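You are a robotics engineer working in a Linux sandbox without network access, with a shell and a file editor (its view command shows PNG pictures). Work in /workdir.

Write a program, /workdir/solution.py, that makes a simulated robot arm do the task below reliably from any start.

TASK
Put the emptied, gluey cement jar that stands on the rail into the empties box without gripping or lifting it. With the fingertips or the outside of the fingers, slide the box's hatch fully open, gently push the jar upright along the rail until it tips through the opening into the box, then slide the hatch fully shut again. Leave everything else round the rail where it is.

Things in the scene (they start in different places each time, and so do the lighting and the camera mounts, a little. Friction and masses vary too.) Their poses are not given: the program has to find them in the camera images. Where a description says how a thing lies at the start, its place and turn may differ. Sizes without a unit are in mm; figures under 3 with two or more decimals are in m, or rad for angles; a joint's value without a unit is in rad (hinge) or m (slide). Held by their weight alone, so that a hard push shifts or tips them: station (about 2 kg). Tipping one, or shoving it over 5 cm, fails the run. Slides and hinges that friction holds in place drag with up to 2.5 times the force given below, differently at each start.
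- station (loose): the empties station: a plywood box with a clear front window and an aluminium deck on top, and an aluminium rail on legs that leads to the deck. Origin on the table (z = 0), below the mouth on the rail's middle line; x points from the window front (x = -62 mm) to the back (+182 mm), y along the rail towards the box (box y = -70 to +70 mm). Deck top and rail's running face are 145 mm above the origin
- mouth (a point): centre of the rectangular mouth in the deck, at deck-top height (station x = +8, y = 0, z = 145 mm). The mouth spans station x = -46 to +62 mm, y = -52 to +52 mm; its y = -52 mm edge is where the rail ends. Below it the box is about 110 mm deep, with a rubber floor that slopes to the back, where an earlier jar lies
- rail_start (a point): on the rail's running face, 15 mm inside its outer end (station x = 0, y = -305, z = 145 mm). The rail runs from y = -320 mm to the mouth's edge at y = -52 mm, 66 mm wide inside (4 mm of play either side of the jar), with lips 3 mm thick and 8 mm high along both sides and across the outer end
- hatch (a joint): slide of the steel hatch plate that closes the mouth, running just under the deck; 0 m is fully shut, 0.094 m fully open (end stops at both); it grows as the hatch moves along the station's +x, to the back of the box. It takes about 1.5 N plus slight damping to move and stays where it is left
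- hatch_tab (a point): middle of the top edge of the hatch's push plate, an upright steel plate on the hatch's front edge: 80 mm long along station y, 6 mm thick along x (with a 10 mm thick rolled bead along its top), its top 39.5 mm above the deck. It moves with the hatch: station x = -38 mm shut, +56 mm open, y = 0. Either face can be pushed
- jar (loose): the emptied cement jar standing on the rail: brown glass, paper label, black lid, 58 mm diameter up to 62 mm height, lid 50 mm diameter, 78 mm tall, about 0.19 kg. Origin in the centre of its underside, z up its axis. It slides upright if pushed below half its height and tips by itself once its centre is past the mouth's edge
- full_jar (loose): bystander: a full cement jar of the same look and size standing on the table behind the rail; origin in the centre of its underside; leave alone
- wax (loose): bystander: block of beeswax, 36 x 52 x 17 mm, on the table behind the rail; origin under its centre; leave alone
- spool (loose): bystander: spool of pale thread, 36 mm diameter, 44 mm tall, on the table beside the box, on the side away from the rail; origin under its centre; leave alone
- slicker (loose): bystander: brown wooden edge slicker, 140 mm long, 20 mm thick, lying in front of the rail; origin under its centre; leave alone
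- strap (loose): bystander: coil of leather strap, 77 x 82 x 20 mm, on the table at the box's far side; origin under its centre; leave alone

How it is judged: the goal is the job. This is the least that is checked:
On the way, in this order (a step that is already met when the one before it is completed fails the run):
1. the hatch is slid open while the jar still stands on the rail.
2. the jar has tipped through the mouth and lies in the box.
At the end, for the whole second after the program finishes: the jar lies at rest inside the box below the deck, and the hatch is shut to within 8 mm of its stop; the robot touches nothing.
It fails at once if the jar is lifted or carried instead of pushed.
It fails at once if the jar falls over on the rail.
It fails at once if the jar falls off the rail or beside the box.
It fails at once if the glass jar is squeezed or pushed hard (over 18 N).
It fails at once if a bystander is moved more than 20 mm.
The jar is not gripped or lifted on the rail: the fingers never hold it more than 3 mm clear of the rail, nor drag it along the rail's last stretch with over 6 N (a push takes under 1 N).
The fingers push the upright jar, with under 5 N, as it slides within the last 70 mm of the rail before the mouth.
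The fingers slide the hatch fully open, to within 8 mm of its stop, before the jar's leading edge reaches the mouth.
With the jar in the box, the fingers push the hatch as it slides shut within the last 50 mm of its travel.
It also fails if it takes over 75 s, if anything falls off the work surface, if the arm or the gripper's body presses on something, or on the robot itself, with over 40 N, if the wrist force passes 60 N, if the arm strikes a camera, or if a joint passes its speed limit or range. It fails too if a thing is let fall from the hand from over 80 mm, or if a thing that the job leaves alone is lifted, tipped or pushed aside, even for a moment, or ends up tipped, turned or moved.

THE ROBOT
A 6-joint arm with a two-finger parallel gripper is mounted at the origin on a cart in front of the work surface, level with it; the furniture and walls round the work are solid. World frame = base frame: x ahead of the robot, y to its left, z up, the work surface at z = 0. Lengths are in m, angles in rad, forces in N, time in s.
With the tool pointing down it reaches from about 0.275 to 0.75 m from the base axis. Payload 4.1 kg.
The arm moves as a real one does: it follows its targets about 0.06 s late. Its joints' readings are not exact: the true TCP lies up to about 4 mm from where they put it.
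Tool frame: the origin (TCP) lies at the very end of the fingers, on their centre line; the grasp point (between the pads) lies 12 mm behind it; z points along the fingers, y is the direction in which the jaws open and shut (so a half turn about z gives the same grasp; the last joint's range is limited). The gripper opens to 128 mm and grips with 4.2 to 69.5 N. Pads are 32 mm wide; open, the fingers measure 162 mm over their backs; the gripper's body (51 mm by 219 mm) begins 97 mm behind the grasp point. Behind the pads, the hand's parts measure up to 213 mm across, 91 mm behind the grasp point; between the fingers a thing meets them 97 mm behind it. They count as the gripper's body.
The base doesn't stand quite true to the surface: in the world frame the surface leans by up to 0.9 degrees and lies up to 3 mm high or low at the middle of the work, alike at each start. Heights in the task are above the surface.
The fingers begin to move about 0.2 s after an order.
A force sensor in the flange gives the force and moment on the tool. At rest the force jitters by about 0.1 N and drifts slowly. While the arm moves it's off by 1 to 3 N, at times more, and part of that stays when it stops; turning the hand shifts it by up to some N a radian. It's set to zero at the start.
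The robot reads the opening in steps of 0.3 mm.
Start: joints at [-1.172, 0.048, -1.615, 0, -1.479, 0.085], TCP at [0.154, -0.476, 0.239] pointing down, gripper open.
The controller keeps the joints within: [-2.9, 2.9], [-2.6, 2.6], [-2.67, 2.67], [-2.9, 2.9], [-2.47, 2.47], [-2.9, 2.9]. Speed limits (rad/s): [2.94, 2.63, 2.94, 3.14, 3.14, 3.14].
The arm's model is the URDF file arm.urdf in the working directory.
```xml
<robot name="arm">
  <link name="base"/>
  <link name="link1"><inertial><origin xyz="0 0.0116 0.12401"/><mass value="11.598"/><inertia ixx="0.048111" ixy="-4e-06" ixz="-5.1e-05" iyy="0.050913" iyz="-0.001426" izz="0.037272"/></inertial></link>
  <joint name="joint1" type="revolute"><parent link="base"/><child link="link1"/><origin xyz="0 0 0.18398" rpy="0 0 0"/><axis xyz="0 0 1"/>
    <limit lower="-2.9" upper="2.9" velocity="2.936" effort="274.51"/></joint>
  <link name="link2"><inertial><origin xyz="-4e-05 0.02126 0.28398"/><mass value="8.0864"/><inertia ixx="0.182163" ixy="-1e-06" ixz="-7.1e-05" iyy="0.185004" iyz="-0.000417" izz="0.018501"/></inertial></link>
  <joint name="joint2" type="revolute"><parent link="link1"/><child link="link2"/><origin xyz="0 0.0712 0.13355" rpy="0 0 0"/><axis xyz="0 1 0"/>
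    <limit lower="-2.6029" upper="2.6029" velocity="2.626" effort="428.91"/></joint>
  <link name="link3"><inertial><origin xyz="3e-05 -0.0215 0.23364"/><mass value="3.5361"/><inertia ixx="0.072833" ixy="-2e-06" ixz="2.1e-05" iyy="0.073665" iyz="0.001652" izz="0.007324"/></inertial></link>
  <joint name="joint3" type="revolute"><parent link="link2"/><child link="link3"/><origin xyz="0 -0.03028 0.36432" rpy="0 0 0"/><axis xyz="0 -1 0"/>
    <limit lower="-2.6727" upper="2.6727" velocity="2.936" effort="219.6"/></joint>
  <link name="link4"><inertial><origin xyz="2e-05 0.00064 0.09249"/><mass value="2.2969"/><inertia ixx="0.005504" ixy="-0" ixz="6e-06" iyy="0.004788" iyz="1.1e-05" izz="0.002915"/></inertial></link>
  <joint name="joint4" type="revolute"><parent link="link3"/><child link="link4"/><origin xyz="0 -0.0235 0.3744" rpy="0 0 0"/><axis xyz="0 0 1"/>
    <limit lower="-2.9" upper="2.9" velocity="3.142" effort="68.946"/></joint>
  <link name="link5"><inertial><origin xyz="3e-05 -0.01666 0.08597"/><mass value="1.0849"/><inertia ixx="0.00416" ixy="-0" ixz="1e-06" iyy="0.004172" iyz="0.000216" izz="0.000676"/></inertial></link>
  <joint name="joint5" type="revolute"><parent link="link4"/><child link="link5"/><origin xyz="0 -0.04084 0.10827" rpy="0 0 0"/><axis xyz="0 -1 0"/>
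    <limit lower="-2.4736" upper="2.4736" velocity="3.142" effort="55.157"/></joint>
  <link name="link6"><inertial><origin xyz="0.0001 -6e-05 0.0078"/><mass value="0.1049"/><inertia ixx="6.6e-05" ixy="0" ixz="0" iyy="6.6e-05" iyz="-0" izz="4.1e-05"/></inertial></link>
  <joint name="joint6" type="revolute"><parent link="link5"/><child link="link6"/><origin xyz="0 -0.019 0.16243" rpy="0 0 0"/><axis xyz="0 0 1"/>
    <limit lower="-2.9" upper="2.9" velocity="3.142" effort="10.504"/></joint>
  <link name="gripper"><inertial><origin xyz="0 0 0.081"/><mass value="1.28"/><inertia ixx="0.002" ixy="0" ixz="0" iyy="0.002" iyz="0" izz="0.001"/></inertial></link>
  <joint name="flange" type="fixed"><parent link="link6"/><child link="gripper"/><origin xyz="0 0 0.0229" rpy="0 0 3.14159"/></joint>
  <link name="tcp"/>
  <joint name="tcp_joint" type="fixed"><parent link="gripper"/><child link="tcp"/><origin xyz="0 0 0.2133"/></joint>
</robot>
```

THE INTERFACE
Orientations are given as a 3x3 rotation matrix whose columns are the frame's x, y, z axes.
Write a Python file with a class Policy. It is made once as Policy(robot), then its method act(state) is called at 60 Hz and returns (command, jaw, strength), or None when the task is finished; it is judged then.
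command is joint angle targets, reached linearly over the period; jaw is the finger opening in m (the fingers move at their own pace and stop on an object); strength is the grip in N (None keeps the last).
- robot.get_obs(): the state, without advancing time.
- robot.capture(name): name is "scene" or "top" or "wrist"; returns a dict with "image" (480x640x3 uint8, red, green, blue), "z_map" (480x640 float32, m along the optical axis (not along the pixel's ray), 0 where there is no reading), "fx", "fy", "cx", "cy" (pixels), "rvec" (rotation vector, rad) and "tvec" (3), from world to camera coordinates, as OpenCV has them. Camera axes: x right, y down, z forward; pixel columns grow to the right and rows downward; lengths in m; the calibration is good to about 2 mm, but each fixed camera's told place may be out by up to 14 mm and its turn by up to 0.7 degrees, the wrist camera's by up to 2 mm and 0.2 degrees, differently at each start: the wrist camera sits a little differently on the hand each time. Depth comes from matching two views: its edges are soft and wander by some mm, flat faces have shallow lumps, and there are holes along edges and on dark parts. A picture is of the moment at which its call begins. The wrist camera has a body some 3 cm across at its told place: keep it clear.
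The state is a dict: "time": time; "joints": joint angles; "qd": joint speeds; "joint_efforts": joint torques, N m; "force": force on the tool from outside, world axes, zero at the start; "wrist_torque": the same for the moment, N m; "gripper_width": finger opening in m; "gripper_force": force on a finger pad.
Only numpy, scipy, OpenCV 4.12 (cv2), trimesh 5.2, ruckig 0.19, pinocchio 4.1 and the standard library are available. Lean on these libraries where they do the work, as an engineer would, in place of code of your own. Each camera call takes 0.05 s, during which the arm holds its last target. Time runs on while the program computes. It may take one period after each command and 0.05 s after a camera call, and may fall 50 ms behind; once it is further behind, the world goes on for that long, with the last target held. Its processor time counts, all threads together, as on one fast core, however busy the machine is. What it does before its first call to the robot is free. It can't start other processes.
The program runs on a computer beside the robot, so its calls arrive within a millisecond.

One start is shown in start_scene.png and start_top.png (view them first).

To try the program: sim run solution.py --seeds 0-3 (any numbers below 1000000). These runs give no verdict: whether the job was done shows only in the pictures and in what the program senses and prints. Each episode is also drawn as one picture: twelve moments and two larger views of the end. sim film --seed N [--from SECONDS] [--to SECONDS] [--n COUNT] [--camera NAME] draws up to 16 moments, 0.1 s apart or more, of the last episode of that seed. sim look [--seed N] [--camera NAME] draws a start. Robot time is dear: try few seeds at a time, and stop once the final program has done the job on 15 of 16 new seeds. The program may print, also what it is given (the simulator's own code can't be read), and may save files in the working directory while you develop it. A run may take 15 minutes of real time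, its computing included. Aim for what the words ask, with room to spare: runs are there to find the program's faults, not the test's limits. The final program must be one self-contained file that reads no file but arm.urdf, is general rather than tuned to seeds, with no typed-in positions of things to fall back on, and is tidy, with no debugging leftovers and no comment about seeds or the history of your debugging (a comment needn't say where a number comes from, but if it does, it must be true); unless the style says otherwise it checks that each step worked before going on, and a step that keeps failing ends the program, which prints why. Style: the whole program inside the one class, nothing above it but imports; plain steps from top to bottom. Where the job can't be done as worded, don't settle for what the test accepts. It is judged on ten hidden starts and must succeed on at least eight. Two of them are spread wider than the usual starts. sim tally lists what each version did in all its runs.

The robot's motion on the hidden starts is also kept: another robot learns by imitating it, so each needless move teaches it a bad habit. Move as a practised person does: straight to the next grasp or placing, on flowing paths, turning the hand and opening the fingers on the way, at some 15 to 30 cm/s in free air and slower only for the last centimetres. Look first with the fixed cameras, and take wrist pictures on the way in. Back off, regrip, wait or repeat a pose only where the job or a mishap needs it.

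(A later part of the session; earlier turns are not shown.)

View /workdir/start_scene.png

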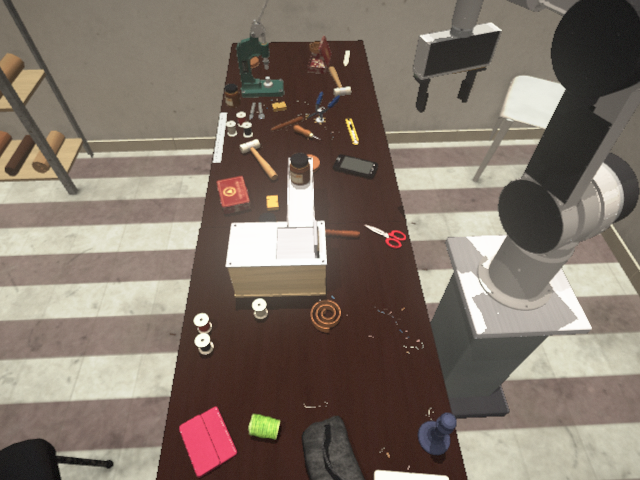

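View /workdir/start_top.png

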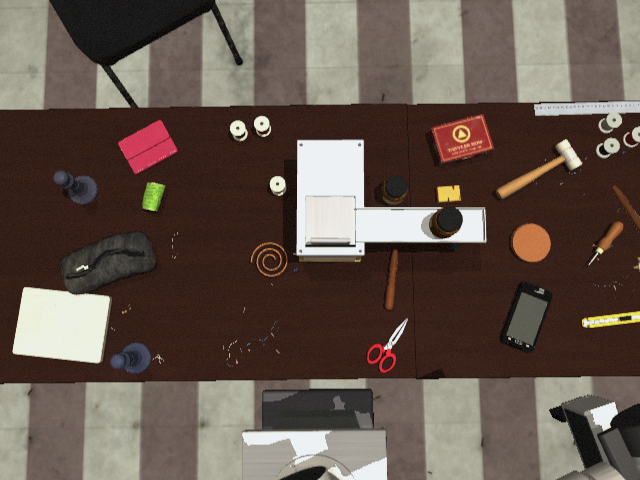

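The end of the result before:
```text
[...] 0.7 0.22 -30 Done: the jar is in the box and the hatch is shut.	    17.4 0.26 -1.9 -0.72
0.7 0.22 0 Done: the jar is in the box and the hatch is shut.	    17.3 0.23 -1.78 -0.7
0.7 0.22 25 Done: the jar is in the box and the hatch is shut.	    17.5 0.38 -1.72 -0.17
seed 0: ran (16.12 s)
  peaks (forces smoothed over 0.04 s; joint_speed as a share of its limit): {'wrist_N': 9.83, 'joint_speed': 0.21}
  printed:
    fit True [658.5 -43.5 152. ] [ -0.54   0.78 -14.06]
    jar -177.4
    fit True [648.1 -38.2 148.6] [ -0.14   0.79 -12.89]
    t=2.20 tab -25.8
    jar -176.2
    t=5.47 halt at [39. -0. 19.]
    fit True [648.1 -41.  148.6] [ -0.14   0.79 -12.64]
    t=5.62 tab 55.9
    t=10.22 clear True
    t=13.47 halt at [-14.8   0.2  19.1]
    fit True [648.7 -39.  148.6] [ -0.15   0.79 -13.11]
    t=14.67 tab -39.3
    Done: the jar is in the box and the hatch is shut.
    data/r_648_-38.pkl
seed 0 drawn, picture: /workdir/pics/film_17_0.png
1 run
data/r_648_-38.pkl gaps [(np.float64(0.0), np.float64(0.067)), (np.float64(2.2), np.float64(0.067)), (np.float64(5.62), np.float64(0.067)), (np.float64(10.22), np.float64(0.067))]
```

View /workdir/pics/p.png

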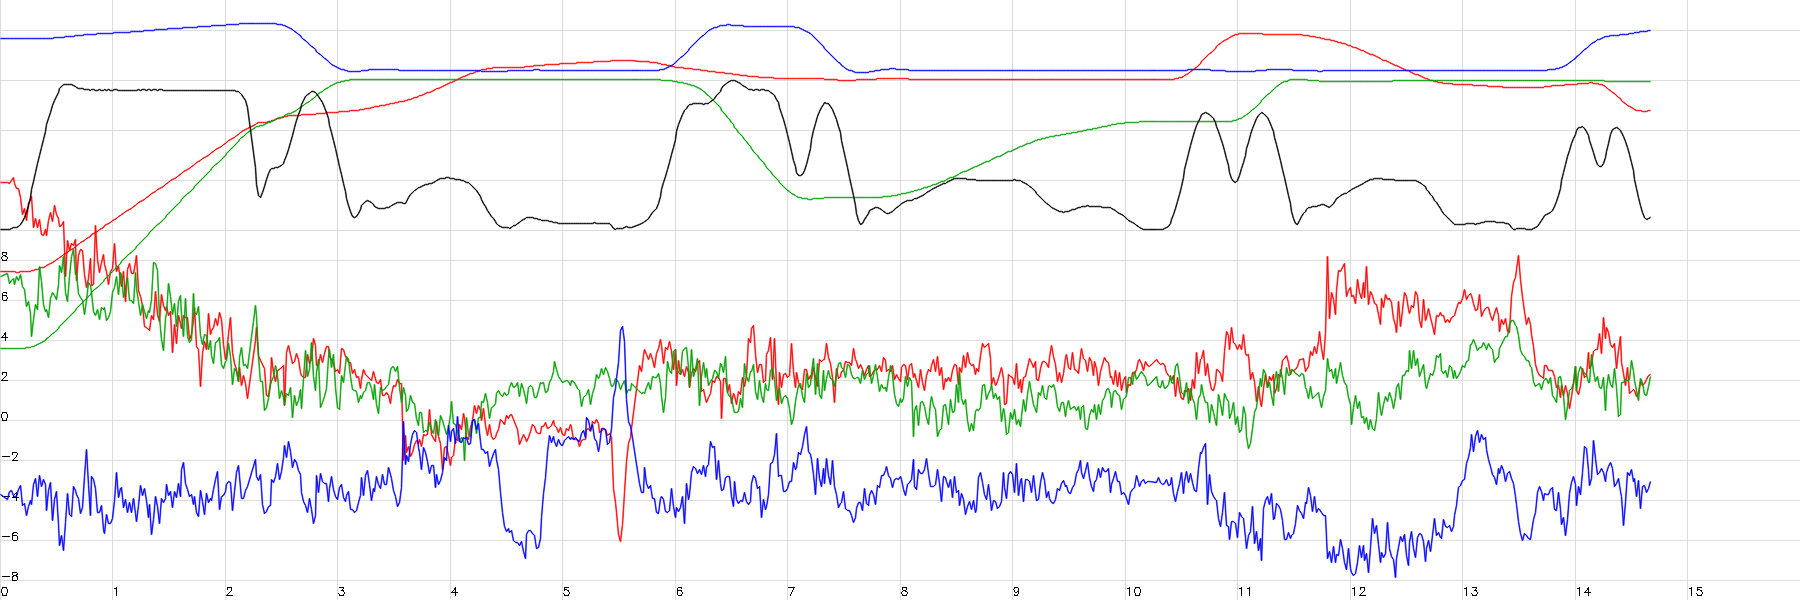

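```bash
cd /workdir; sed -n 1,290p solution.py; awk 'length>112' solution.py
```

```text
from collections import deque

import cv2
import numpy as np
import pinocchio as pin
import ruckig


class Policy:
    """Slides the hatch open, pushes the jar along the rail into the box, slides the hatch shut.

    The shut fingers serve as one blunt pusher and keep one orientation throughout: their sides
    face the hatch's tab, and they lean back a little so that only their tip meets the jar.
    Places are given in the deck frame: the station's axes, with z = 0 on top of the deck.
    """

    class Failure(Exception):
        """A step did not work; the message says why."""

    # The arm.
    DT = 1 / 60
    POINT_DOWN = np.diag([1.0, -1.0, -1.0])
    SHOULDER = np.array([0.0, 0.0, 0.318])
    HAND_LENGTH = 0.399     # wrist to fingertips
    EASY_STRETCH = 0.80     # shoulder to wrist, with the elbow still well bent

    # The station and the jar.
    DECK_HEIGHT = 0.145
    BOX_FRONT, BOX_BACK, BOX_HALF = -0.062, 0.182, 0.070
    MOUTH_FRONT, MOUTH_BACK, MOUTH_HALF = -0.046, 0.062, 0.052
    RAIL_END, RAIL_HALF = -0.323, 0.036
    TAB_SHUT, TAB_OPEN, TAB_HALF_THICK, TAB_HEIGHT = -0.038, 0.056, 0.005, 0.0395
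    JAR_RADIUS, JAR_HEIGHT = 0.029, 0.078

    # The pusher and how it is used.
    FINGER_HALF_X, FINGER_HALF_Y = 0.016, 0.017
    TAB_REACH = TAB_HALF_THICK + FINGER_HALF_X      # TCP to the tab's middle when they touch
    JAR_REACH = JAR_RADIUS + FINGER_HALF_Y          # TCP to the jar's axis when they touch
    LEAN = np.radians(10)
    PUSH_Z = 0.019          # fingertips above the rail's lips, well below the jar's middle
    CARRY_Z = 0.105         # fingertips clear of the jar's lid
    GAP = 0.012             # room left when coming down beside a thing
    FREE_SPEED, PUSH_SPEED, TIP_SPEED, CREEP_SPEED = 0.28, 0.10, 0.045, 0.014
    STOP_FORCE = 1.6        # rise over the hatch's own drag that marks an end stop
    JAM_FORCE, BLOCK_FORCE = 7.0, 8.0
    HATCH_TOLERANCE = 0.004
    TRIES = 3

    def __init__(self, robot):
        self.robot = robot
        self.model = pin.buildModelFromUrdf("arm.urdf")
        self.data = self.model.createData()
        self.tcp = self.model.getFrameId("tcp")
        self.deck = None        # pose of the deck frame in the world
        self.strokes = []       # straight moves under way; they add up, which rounds the corners
        self.forces = deque(maxlen=20)
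        self.steps = self.job()

    def act(self, state):
        self.state = state
        self.forces.append(np.array(state["force"]))
        try:
            return next(self.steps, None)
        except self.Failure as failure:
            print(f"Stopped: {failure}")
            return None

    # ---------------------------------------------------------------- the job

    def job(self):
        self.joints = np.array(self.state["joints"])
        hand = self.forward(self.joints)
        angles = pin.rpy.matrixToRpy(hand.rotation @ self.POINT_DOWN)
        self.goal = np.r_[hand.translation, angles]

        # Find the station and the jar from above.
        jar_y = self.survey()

        # Swing in, shutting the fingers, and look closely on the way.
        tab_x, jar_y = yield from self.approach(jar_y)

        # Come down in front of the tab and slide the hatch open.
        offset = yield from self.open_hatch(tab_x)

        # Hop over the jar and push it until it tips into the box.
        yield from self.push_jar(jar_y)

        # Go round behind the tab, slide the hatch shut and lift clear.
        yield from self.shut_hatch(offset)
        print("Done: the jar is in the box and the hatch is shut.")

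    def survey(self):
        """Sets the deck frame from a fixed camera and returns the jar's place on the rail."""
        for camera in ("top", "scene", "top"):
            view = self.look(camera)
            self.deck = self.find_station(view)
            if self.deck is not None and self.fit_outline(view):
                jar_y = self.find_jar(view)
                if jar_y is not None:
                    return jar_y
        raise self.Failure("the fixed cameras show no station with a jar on its rail")

    def approach(self, jar_y):
        """Corrects the deck frame with the wrist camera; returns the tab's x and the jar's y."""
        yield from self.move([-0.085, jar_y + 0.100, 0.110], self.FREE_SPEED, blend=0.025)
        for _ in range(self.TRIES):
            view = self.look("wrist")
            if self.fit_level(view) and self.fit_outline(view):
                tab_x, jar_y = self.find_tab(view), self.find_jar(view)
                if tab_x is not None and jar_y is not None:
                    return tab_x, jar_y
            yield from self.move(self.place() + [0, 0, 0.025], self.PUSH_SPEED)
        raise self.Failure("the wrist camera cannot make out the station, the tab and the jar")

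    def open_hatch(self, tab_x):
        """Returns how far along x the end stop was felt from where the camera had put it."""
        for _ in range(self.TRIES):
            in_front = tab_x - self.TAB_REACH - self.GAP
            yield from self.move([in_front, 0, self.PUSH_Z], self.FREE_SPEED, blend=0.010)
            felt = yield from self.slide_hatch(self.TAB_OPEN, +1, doubt=0.007)
            tab_x = self.check_hatch()
            if tab_x > self.TAB_OPEN - self.HATCH_TOLERANCE:
                return self.deck.actInv(felt)[0] + self.TAB_REACH - self.TAB_OPEN
        raise self.Failure("the hatch does not open fully")

    def push_jar(self, jar_y):
        behind = jar_y - self.JAR_REACH - self.GAP
        yield from self.move([0.015, -0.015, self.CARRY_Z], self.FREE_SPEED, blend=0.070)
        yield from self.move([0, behind, self.CARRY_Z], self.FREE_SPEED, blend=0.035)
        yield from self.move([0, behind, self.PUSH_Z], self.FREE_SPEED, blend=0.003)

        # The jar tips once its middle passes the mouth's edge; ease off before that.
        tipping = -self.MOUTH_HALF - self.JAR_REACH
        jammed = self.force_guard([0, 1, 0], self.JAM_FORCE)
        yield from self.move([0, tipping - 0.015, self.PUSH_Z], self.PUSH_SPEED,
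                             blend=0.018, guard=jammed, gently=True)
        for attempt in range(self.TRIES):
            if jammed():
                yield from self.move(self.place() - [0, self.GAP, 0], self.TIP_SPEED)
            past = tipping + 0.016 + 0.006 * attempt
            stuck = yield from self.move([0, past, self.PUSH_Z], self.TIP_SPEED, guard=jammed)
            if not stuck and self.jar_has_dropped(self.look("wrist")):
                return
        raise self.Failure("the jar does not go through the mouth")

    def shut_hatch(self, offset):
        behind = self.TAB_OPEN + offset + self.TAB_REACH + self.GAP
        yield from self.move([behind, self.place()[1], self.PUSH_Z], self.FREE_SPEED, blend=0.030)
        for attempt in range(self.TRIES):
            yield from self.move([behind, 0, self.PUSH_Z], self.FREE_SPEED, blend=0.020)
            yield from self.slide_hatch(self.TAB_SHUT + offset, -1, doubt=0.003 + 0.004 * attempt)

            # Withdraw up and back over the tab, which brings it into the camera's view.
            yield from self.move(self.place() + [0.004, 0, 0.065], self.FREE_SPEED, blend=0.035)
            yield from self.move(self.place() + [-0.055, 0, 0.010], self.FREE_SPEED)
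            tab_x = self.check_hatch()
            if tab_x < self.TAB_SHUT + self.HATCH_TOLERANCE:
                return
            behind = tab_x + offset + self.TAB_REACH + self.GAP
            yield from self.move([behind, 0, self.place()[2]], self.FREE_SPEED, blend=0.010)
        raise self.Failure("the hatch does not shut fully")

    def slide_hatch(self, stop_x, way, doubt):
        """Pushes the tab along way * x to an end stop that lies within `doubt` of stop_x.

        Creeps at the last, lets go as soon as the stop is felt, and returns that world place.
        """
        end = stop_x - way * self.TAB_REACH
        blocked = self.force_guard([way, 0, 0], self.BLOCK_FORCE)
        stuck = yield from self.move([end - way * (doubt + 0.003), 0, self.PUSH_Z], self.PUSH_SPEED,
                                     blend=0.012, guard=blocked, gently=True)
        drag = np.median(self.resistance([way, 0, 0]))

        def at_stop():
            force = self.resistance([way, 0, 0])
            return blocked() or force[-2:].mean() > max(drag + 0.5, np.median(force) + self.STOP_FORCE)

        if not stuck:
            yield from self.move([end + way * doubt, 0, self.PUSH_Z], self.CREEP_SPEED, guard=at_stop)
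        felt = self.goal[:3].copy()
        yield from self.move(self.place() - [way * 0.006, 0, 0], self.PUSH_SPEED, blend=0.005)
        return felt

    def check_hatch(self):
        """The tab's x, taken against the deck's outline in case the station has shifted."""
        for _ in range(self.TRIES):
            view = self.look("wrist")
            self.fit_outline(view, search=0.010)
            tab_x = self.find_tab(view)
            if tab_x is not None:
                return tab_x
        raise self.Failure("the wrist camera cannot find the hatch's tab")

    # ---------------------------------------------------------------- moving

    def move(self, place, speed, blend=0.0, guard=None, gently=False):
        """Takes the fingertips to a place in the deck frame.

        Returns `blend` metres early, so that the next move flows out of this one.
        A gentle move gathers speed slowly, so as to meet what lies just ahead softly.
        If the guard trips, the arm is halted where it is and True is returned.
        """
        goal = self.hand_pose(place)
        shift, self.goal = goal - self.goal, goal
        length = max(np.linalg.norm(shift[:3]), 0.2 * np.linalg.norm(shift[3:]), 1e-5)

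        limits = ruckig.InputParameter(1)
        limits.current_position, limits.target_position = [0.0], [length]
        limits.max_velocity, limits.max_jerk = [speed], [20 * speed]
        limits.max_acceleration, limits.min_acceleration = [(1.2 if gently else 3) * speed], [-3 * speed]
        profile = ruckig.Trajectory(1)
        ruckig.Ruckig(1).calculate(limits, profile)
        stroke = {"shift": shift, "length": length, "profile": profile, "time": 0.0}
        self.strokes.append(stroke)

        while self.strokes and (not blend or self.share_left(stroke) * length > blend):
            yield self.advance()
            if guard and guard():
                self.halt()
                return True
        return False

    def hand_pose(self, place):
        """World position and roll, pitch, yaw; near full stretch the fingers point a little outwards."""
        position = self.deck.act(np.array(place, float))
        heading = np.arctan2(self.deck.rotation[1, 0], self.deck.rotation[0, 0])
        wrist = position + self.HAND_LENGTH * pin.rpy.rpyToMatrix(self.LEAN, 0.0, heading)[:, 2]
        excess = np.linalg.norm(wrist - self.SHOULDER) - self.EASY_STRETCH
        return np.r_[position, self.LEAN, -np.clip(4 * excess, 0, 0.3), heading]

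    def halt(self):
        """Drops the moves under way and takes back the lead the targets have on the arm."""
        self.goal, self.strokes = self.setpoint(), []
        self.goal[:3] = self.forward(self.state["joints"]).translation

    def advance(self):
        """The next command along the strokes; slows down where a joint would run too fast."""
        step = self.DT
        for _ in range(3):
            joints = self.inverse(self.setpoint(step))
            load = np.max(np.abs(joints - self.joints) / self.model.velocityLimit) / self.DT
            if load < 0.7:
                break
            step *= 0.65 / load
        for stroke in self.strokes:
            stroke["time"] += step
        self.strokes = [s for s in self.strokes if s["time"] < s["profile"].duration]
        self.joints = joints
        return joints, 0.0, 20.0

    def setpoint(self, ahead=0.0):
        return self.goal - sum(s["shift"] * self.share_left(s, ahead) for s in self.strokes)

    @staticmethod
    def share_left(stroke, ahead=0.0):
        time = min(stroke["time"] + ahead, stroke["profile"].duration)
        return 1 - stroke["profile"].at_time(time)[0][0] / stroke["length"]

    def place(self):
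        """Where the fingertips are bound, in the deck frame."""
        return self.deck.actInv(self.goal[:3])

    def resistance(self, direction):
        """The latest forces against a push along a deck direction; only their changes count."""
        return -np.array(self.forces) @ self.deck.rotation @ direction

    def force_guard(self, direction, limit):
        """A test for whether a push is being resisted by `limit` more than at present."""
        free = np.median(self.resistance(direction))
        return lambda: self.resistance(direction)[-3:].min() - free > limit

    def forward(self, joints):
        pin.framesForwardKinematics(self.model, self.data, np.array(joints))
        return self.data.oMf[self.tcp].copy()

    def inverse(self, pose):
        rotation = pin.rpy.rpyToMatrix(pose[3:]) @ self.POINT_DOWN
        joints = self.joints.copy()
        for _ in range(20):
            hand = self.forward(joints)
            error = np.r_[pose[:3] - hand.translation, pin.log3(rotation @ hand.rotation.T)]
            if np.linalg.norm(error) < 1e-6:
                return joints
            jacobian = pin.computeFrameJacobian(self.model, self.data, joints, self.tcp,
                                                pin.LOCAL_WORLD_ALIGNED)
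            joints += np.linalg.solve(jacobian.T @ jacobian + 1e-6 * np.eye(6), jacobian.T @ error)
            joints = np.clip(joints, self.model.lowerPositionLimit + 0.02,
                             self.model.upperPositionLimit - 0.02)
        raise self.Failure("the station is out of the arm's reach")
```

```bash
cd /workdir; python3 - <<'E'
s=open('solution.py').read()
s=s.replace("MOUTH_FRONT, MOUTH_BACK, MOUTH_HALF = -0.046, 0.062, 0.052","MOUTH_BACK, MOUTH_HALF = 0.062, 0.052")
s=s.replace("""pusher and keep one orientation throughout: their sides
    face the hatch's tab, and they lean back a little so that only their tip meets the jar.""","""pusher and keep one heading throughout: their sides
    face the hatch's tab, and they lean back a little so that only their tip meets the jar.""")
s=s.replace("        self.forces = deque(maxlen=20)\n","        self.forces = deque(maxlen=20)      # the latest force readings\n")
assert 'MOUTH_FRONT' not in s
open('solution.py','w').write(s)
E
sim run solution.py --seeds 103-110
```

```text
seed 103: ran (16.87 s)
  peaks (forces smoothed over 0.04 s; joint_speed as a share of its limit): {'wrist_N': 8.99, 'joint_speed': 0.32}
  printed:
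    Done: the jar is in the box and the hatch is shut.
seed 104: ran (16.13 s)
  peaks (forces smoothed over 0.04 s; joint_speed as a share of its limit): {'wrist_N': 9.96, 'joint_speed': 0.37}
  printed:
    Done: the jar is in the box and the hatch is shut.
seed 105: ran (17.18 s)
  peaks (forces smoothed over 0.04 s; joint_speed as a share of its limit): {'wrist_N': 9.41, 'joint_speed': 0.31}
  printed:
    Done: the jar is in the box and the hatch is shut.
seed 106: ran (16.65 s)
  peaks (forces smoothed over 0.04 s; joint_speed as a share of its limit): {'wrist_N': 8.91, 'joint_speed': 0.26}
  printed:
    Done: the jar is in the box and the hatch is shut.
seed 107: ran (16.92 s)
  peaks (forces smoothed over 0.04 s; joint_speed as a share of its limit): {'wrist_N': 8.86, 'joint_speed': 0.25}
  printed:
    Done: the jar is in the box and the hatch is shut.
seed 108: ran (16.9 s)
  peaks (forces smoothed over 0.04 s; joint_speed as a share of its limit): {'wrist_N': 7.49, 'joint_speed': 0.27}
  printed:
    Done: the jar is in the box and the hatch is shut.
seed 109: ran (16.65 s)
  peaks (forces smoothed over 0.04 s; joint_speed as a share of its limit): {'wrist_N': 8.36, 'joint_speed': 0.25}
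  printed:
    Done: the jar is in the box and the hatch is shut.
seed 110: ran (15.77 s)
  peaks (forces smoothed over 0.04 s; joint_speed as a share of its limit): {'wrist_N': 8.4, 'joint_speed': 0.27}
  printed:
    Done: the jar is in the box and the hatch is shut.
seed 103 drawn, picture: /workdir/pics/film_25_103.png
seed 104 drawn, picture: /workdir/pics/film_25_104.png
seed 105 drawn, picture: /workdir/pics/film_25_105.png
seed 106 drawn, picture: /workdir/pics/film_25_106.png
seed 107 drawn, picture: /workdir/pics/film_25_107.png
seed 108 drawn, picture: /workdir/pics/film_25_108.png
seed 109 drawn, picture: /workdir/pics/film_25_109.png
seed 110 drawn, picture: /workdir/pics/film_25_110.png
8 run
```

```bash
cd /workdir; sim run solution.py --seeds 111-118; cat > dev/sheet.py <<'E'
import cv2,glob,numpy as np
for n,rng in enumerate((range(103,111),range(111,119))):
    rows=[]
    for s in rng:
        im=cv2.imread(sorted(glob.glob(f'pics/film_*_{s}.png'))[-1])
        t=[cv2.resize(im[r*225+30:r*225+200,c*300+60:c*300+230],(225,225)) for r,c in((0,0),(1,0),(1,2),(1,3),(2,3))]
        rows.append(np.hstack(t+[cv2.resize(im[675:,:600],(300,225)),cv2.resize(im[675:,600:],(300,225))]))
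    cv2.imwrite(f'pics/s{n}.png',np.vstack(rows))
E
python3 dev/sheet.py; sim tally
```

View /workdir/pics/s0.png

View /workdir/pics/s1.png

```text
seed 111: ran (17.25 s)
  peaks (forces smoothed over 0.04 s; joint_speed as a share of its limit): {'wrist_N': 10.02, 'joint_speed': 0.26}
  printed:
    Done: the jar is in the box and the hatch is shut.
seed 112: ran (16.47 s)
  peaks (forces smoothed over 0.04 s; joint_speed as a share of its limit): {'wrist_N': 9.56, 'joint_speed': 0.26}
  printed:
    Done: the jar is in the box and the hatch is shut.
seed 113: ran (15.9 s)
  peaks (forces smoothed over 0.04 s; joint_speed as a share of its limit): {'wrist_N': 8.19, 'joint_speed': 0.25}
  printed:
    Done: the jar is in the box and the hatch is shut.
seed 114: ran (16.33 s)
  peaks (forces smoothed over 0.04 s; joint_speed as a share of its limit): {'wrist_N': 8.41, 'joint_speed': 0.28}
  printed:
    Done: the jar is in the box and the hatch is shut.
seed 115: ran (16.7 s)
  peaks (forces smoothed over 0.04 s; joint_speed as a share of its limit): {'wrist_N': 6.84, 'joint_speed': 0.27}
  printed:
    Done: the jar is in the box and the hatch is shut.
seed 116: ran (16.43 s)
  peaks (forces smoothed over 0.04 s; joint_speed as a share of its limit): {'wrist_N': 7.49, 'joint_speed': 0.29}
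  printed:
    Done: the jar is in the box and the hatch is shut.
seed 117: ran (16.67 s)
  peaks (forces smoothed over 0.04 s; joint_speed as a share of its limit): {'wrist_N': 9.23, 'joint_speed': 0.25}
  printed:
    Done: the jar is in the box and the hatch is shut.
seed 118: ran (16.98 s)
  peaks (forces smoothed over 0.04 s; joint_speed as a share of its limit): {'wrist_N': 9.72, 'joint_speed': 0.28}
  printed:
    Done: the jar is in the box and the hatch is shut.
seed 111 drawn, picture: /workdir/pics/film_33_111.png
seed 112 drawn, picture: /workdir/pics/film_33_112.png
seed 113 drawn, picture: /workdir/pics/film_33_113.png
seed 114 drawn, picture: /workdir/pics/film_33_114.png
seed 115 drawn, picture: /workdir/pics/film_33_115.png
seed 116 drawn, picture: /workdir/pics/film_33_116.png
seed 117 drawn, picture: /workdir/pics/film_33_117.png
seed 118 drawn, picture: /workdir/pics/film_33_118.png
8 run
version 1, dev/grab.py: 6 runs, on seeds 0-5; peak wrist force 0 N, highest fall 0 mm, largest shift of a thing to be left alone 0 mm
version 2, dev/grab2.py: 1 runs, on seeds 0; peak wrist force 1 N, highest fall 0 mm, largest shift of a thing to be left alone 0 mm
version 3, dev/logged.py: 2 runs, on seeds 0-1; peak wrist force 10 N, highest fall 50 mm, largest shift of a thing to be left alone 0 mm
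version 4, dev/logged.py: 3 runs, on seeds 2-4; peak wrist force 13 N, highest fall 53 mm, largest shift of a thing to be left alone 0 mm
version 5, dev/logged.py: 4 runs, on seeds 2,4-6; peak wrist force 10 N, highest fall 55 mm, largest shift of a thing to be left alone 0 mm
version 6, dev/logged.py: 1 runs, on seeds 0; peak wrist force 10 N, highest fall 51 mm, largest shift of a thing to be left alone 0 mm
version 7, solution.py as it stands: 16 runs, on seeds 103-118; peak wrist force 10 N, highest fall 59 mm, largest shift of a thing to be left alone 0 mm
```

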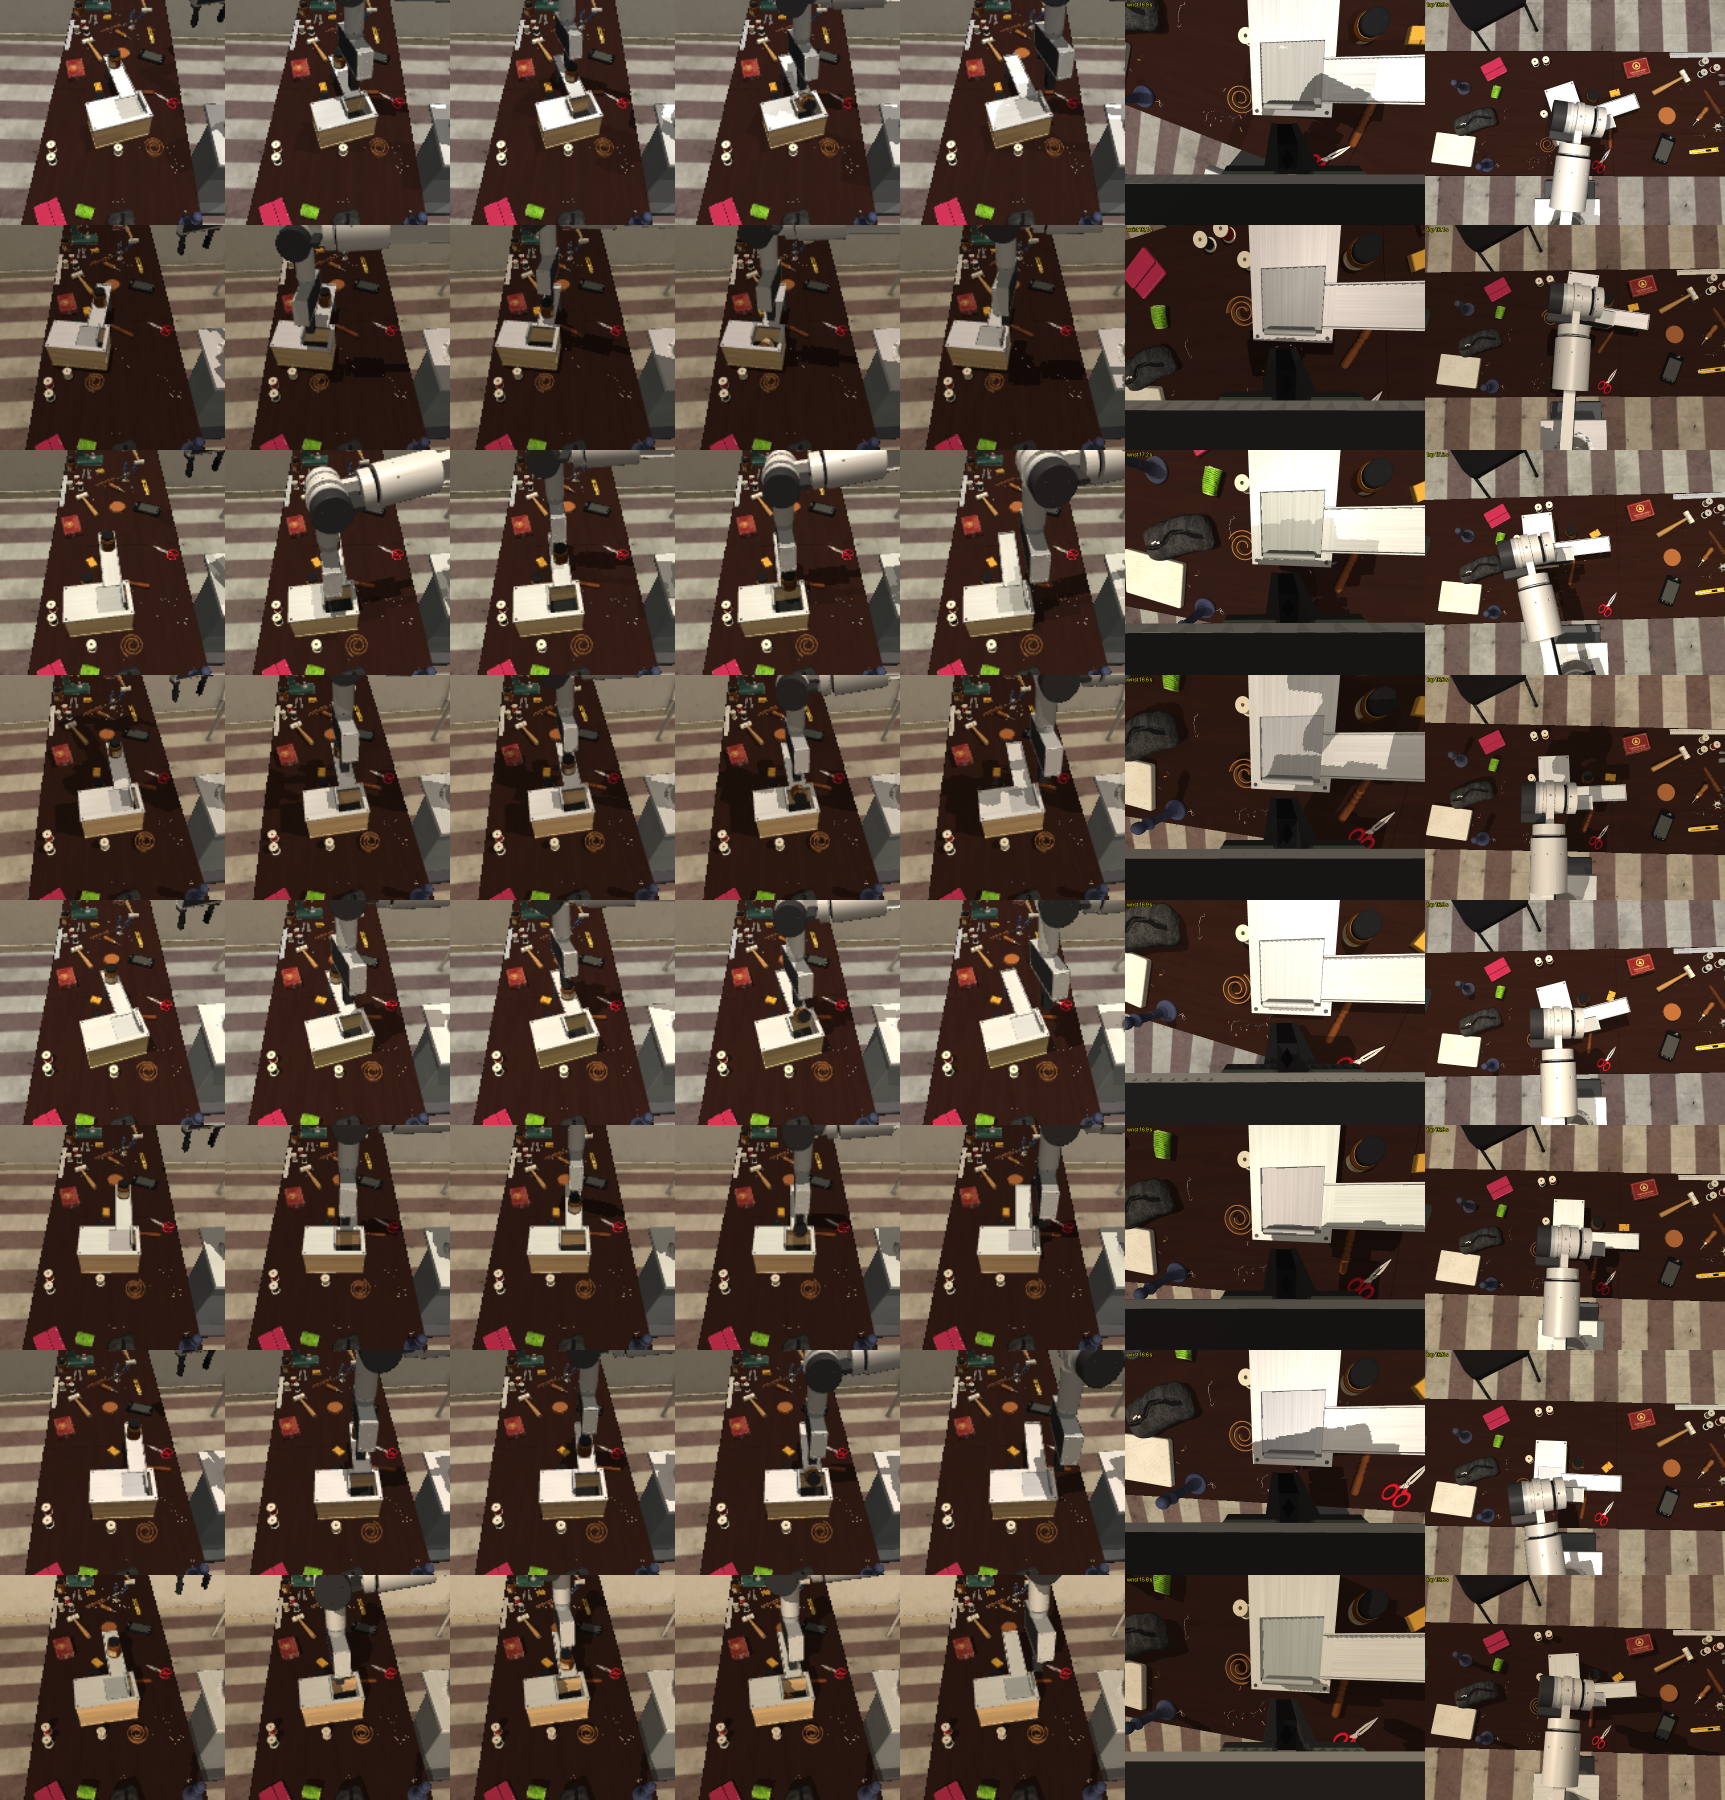

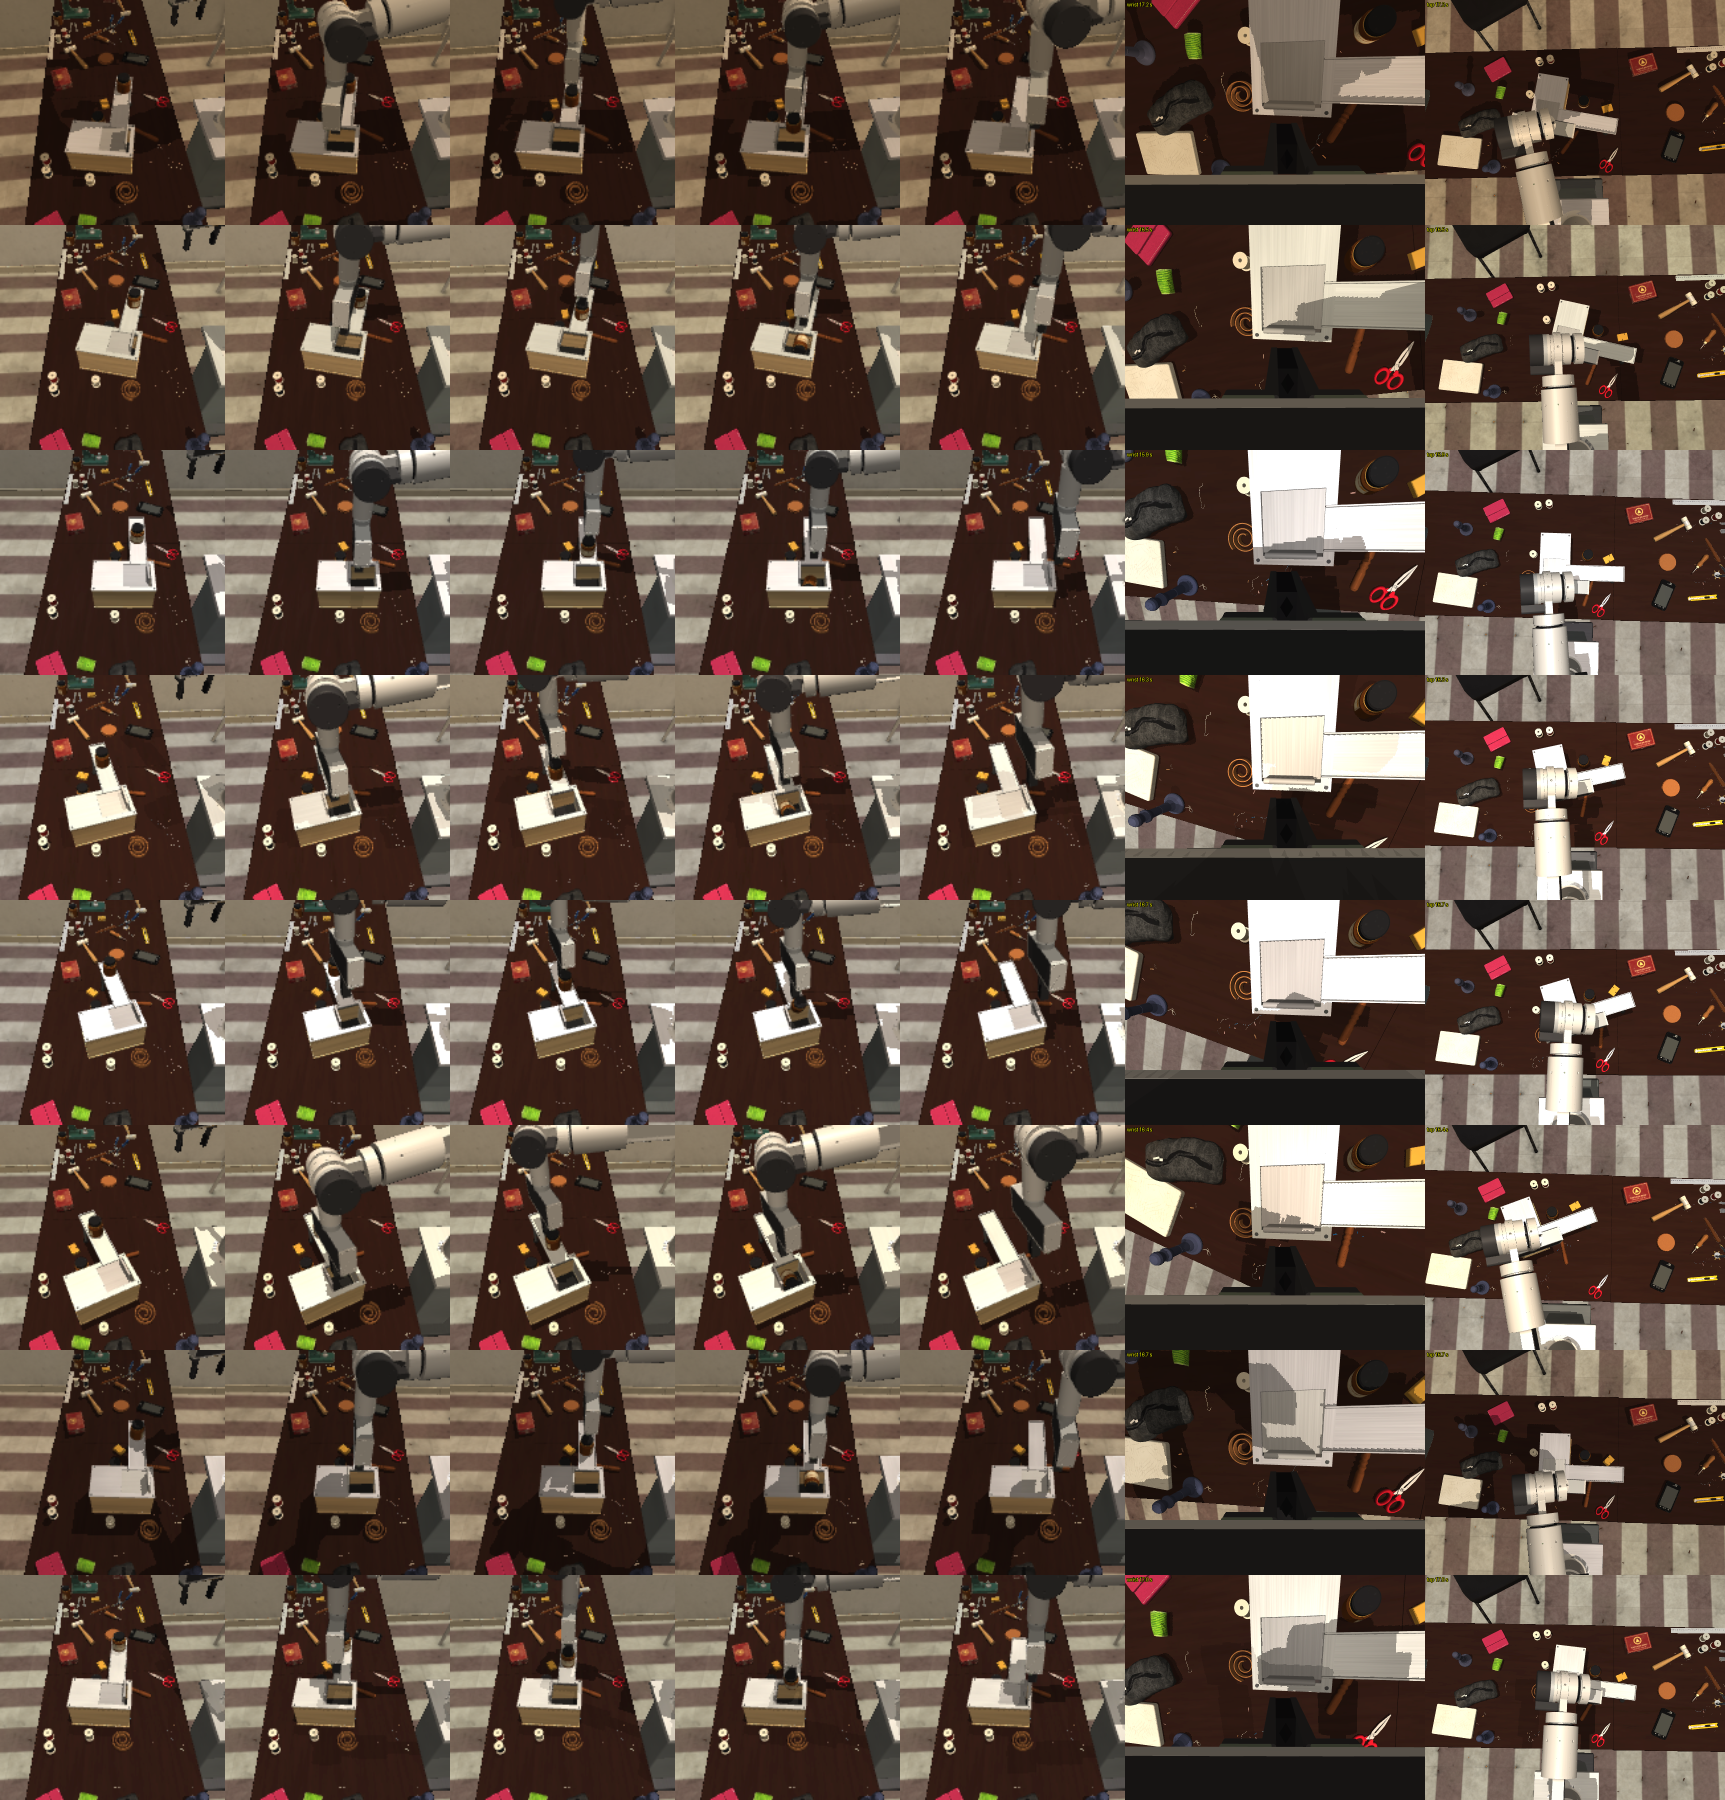

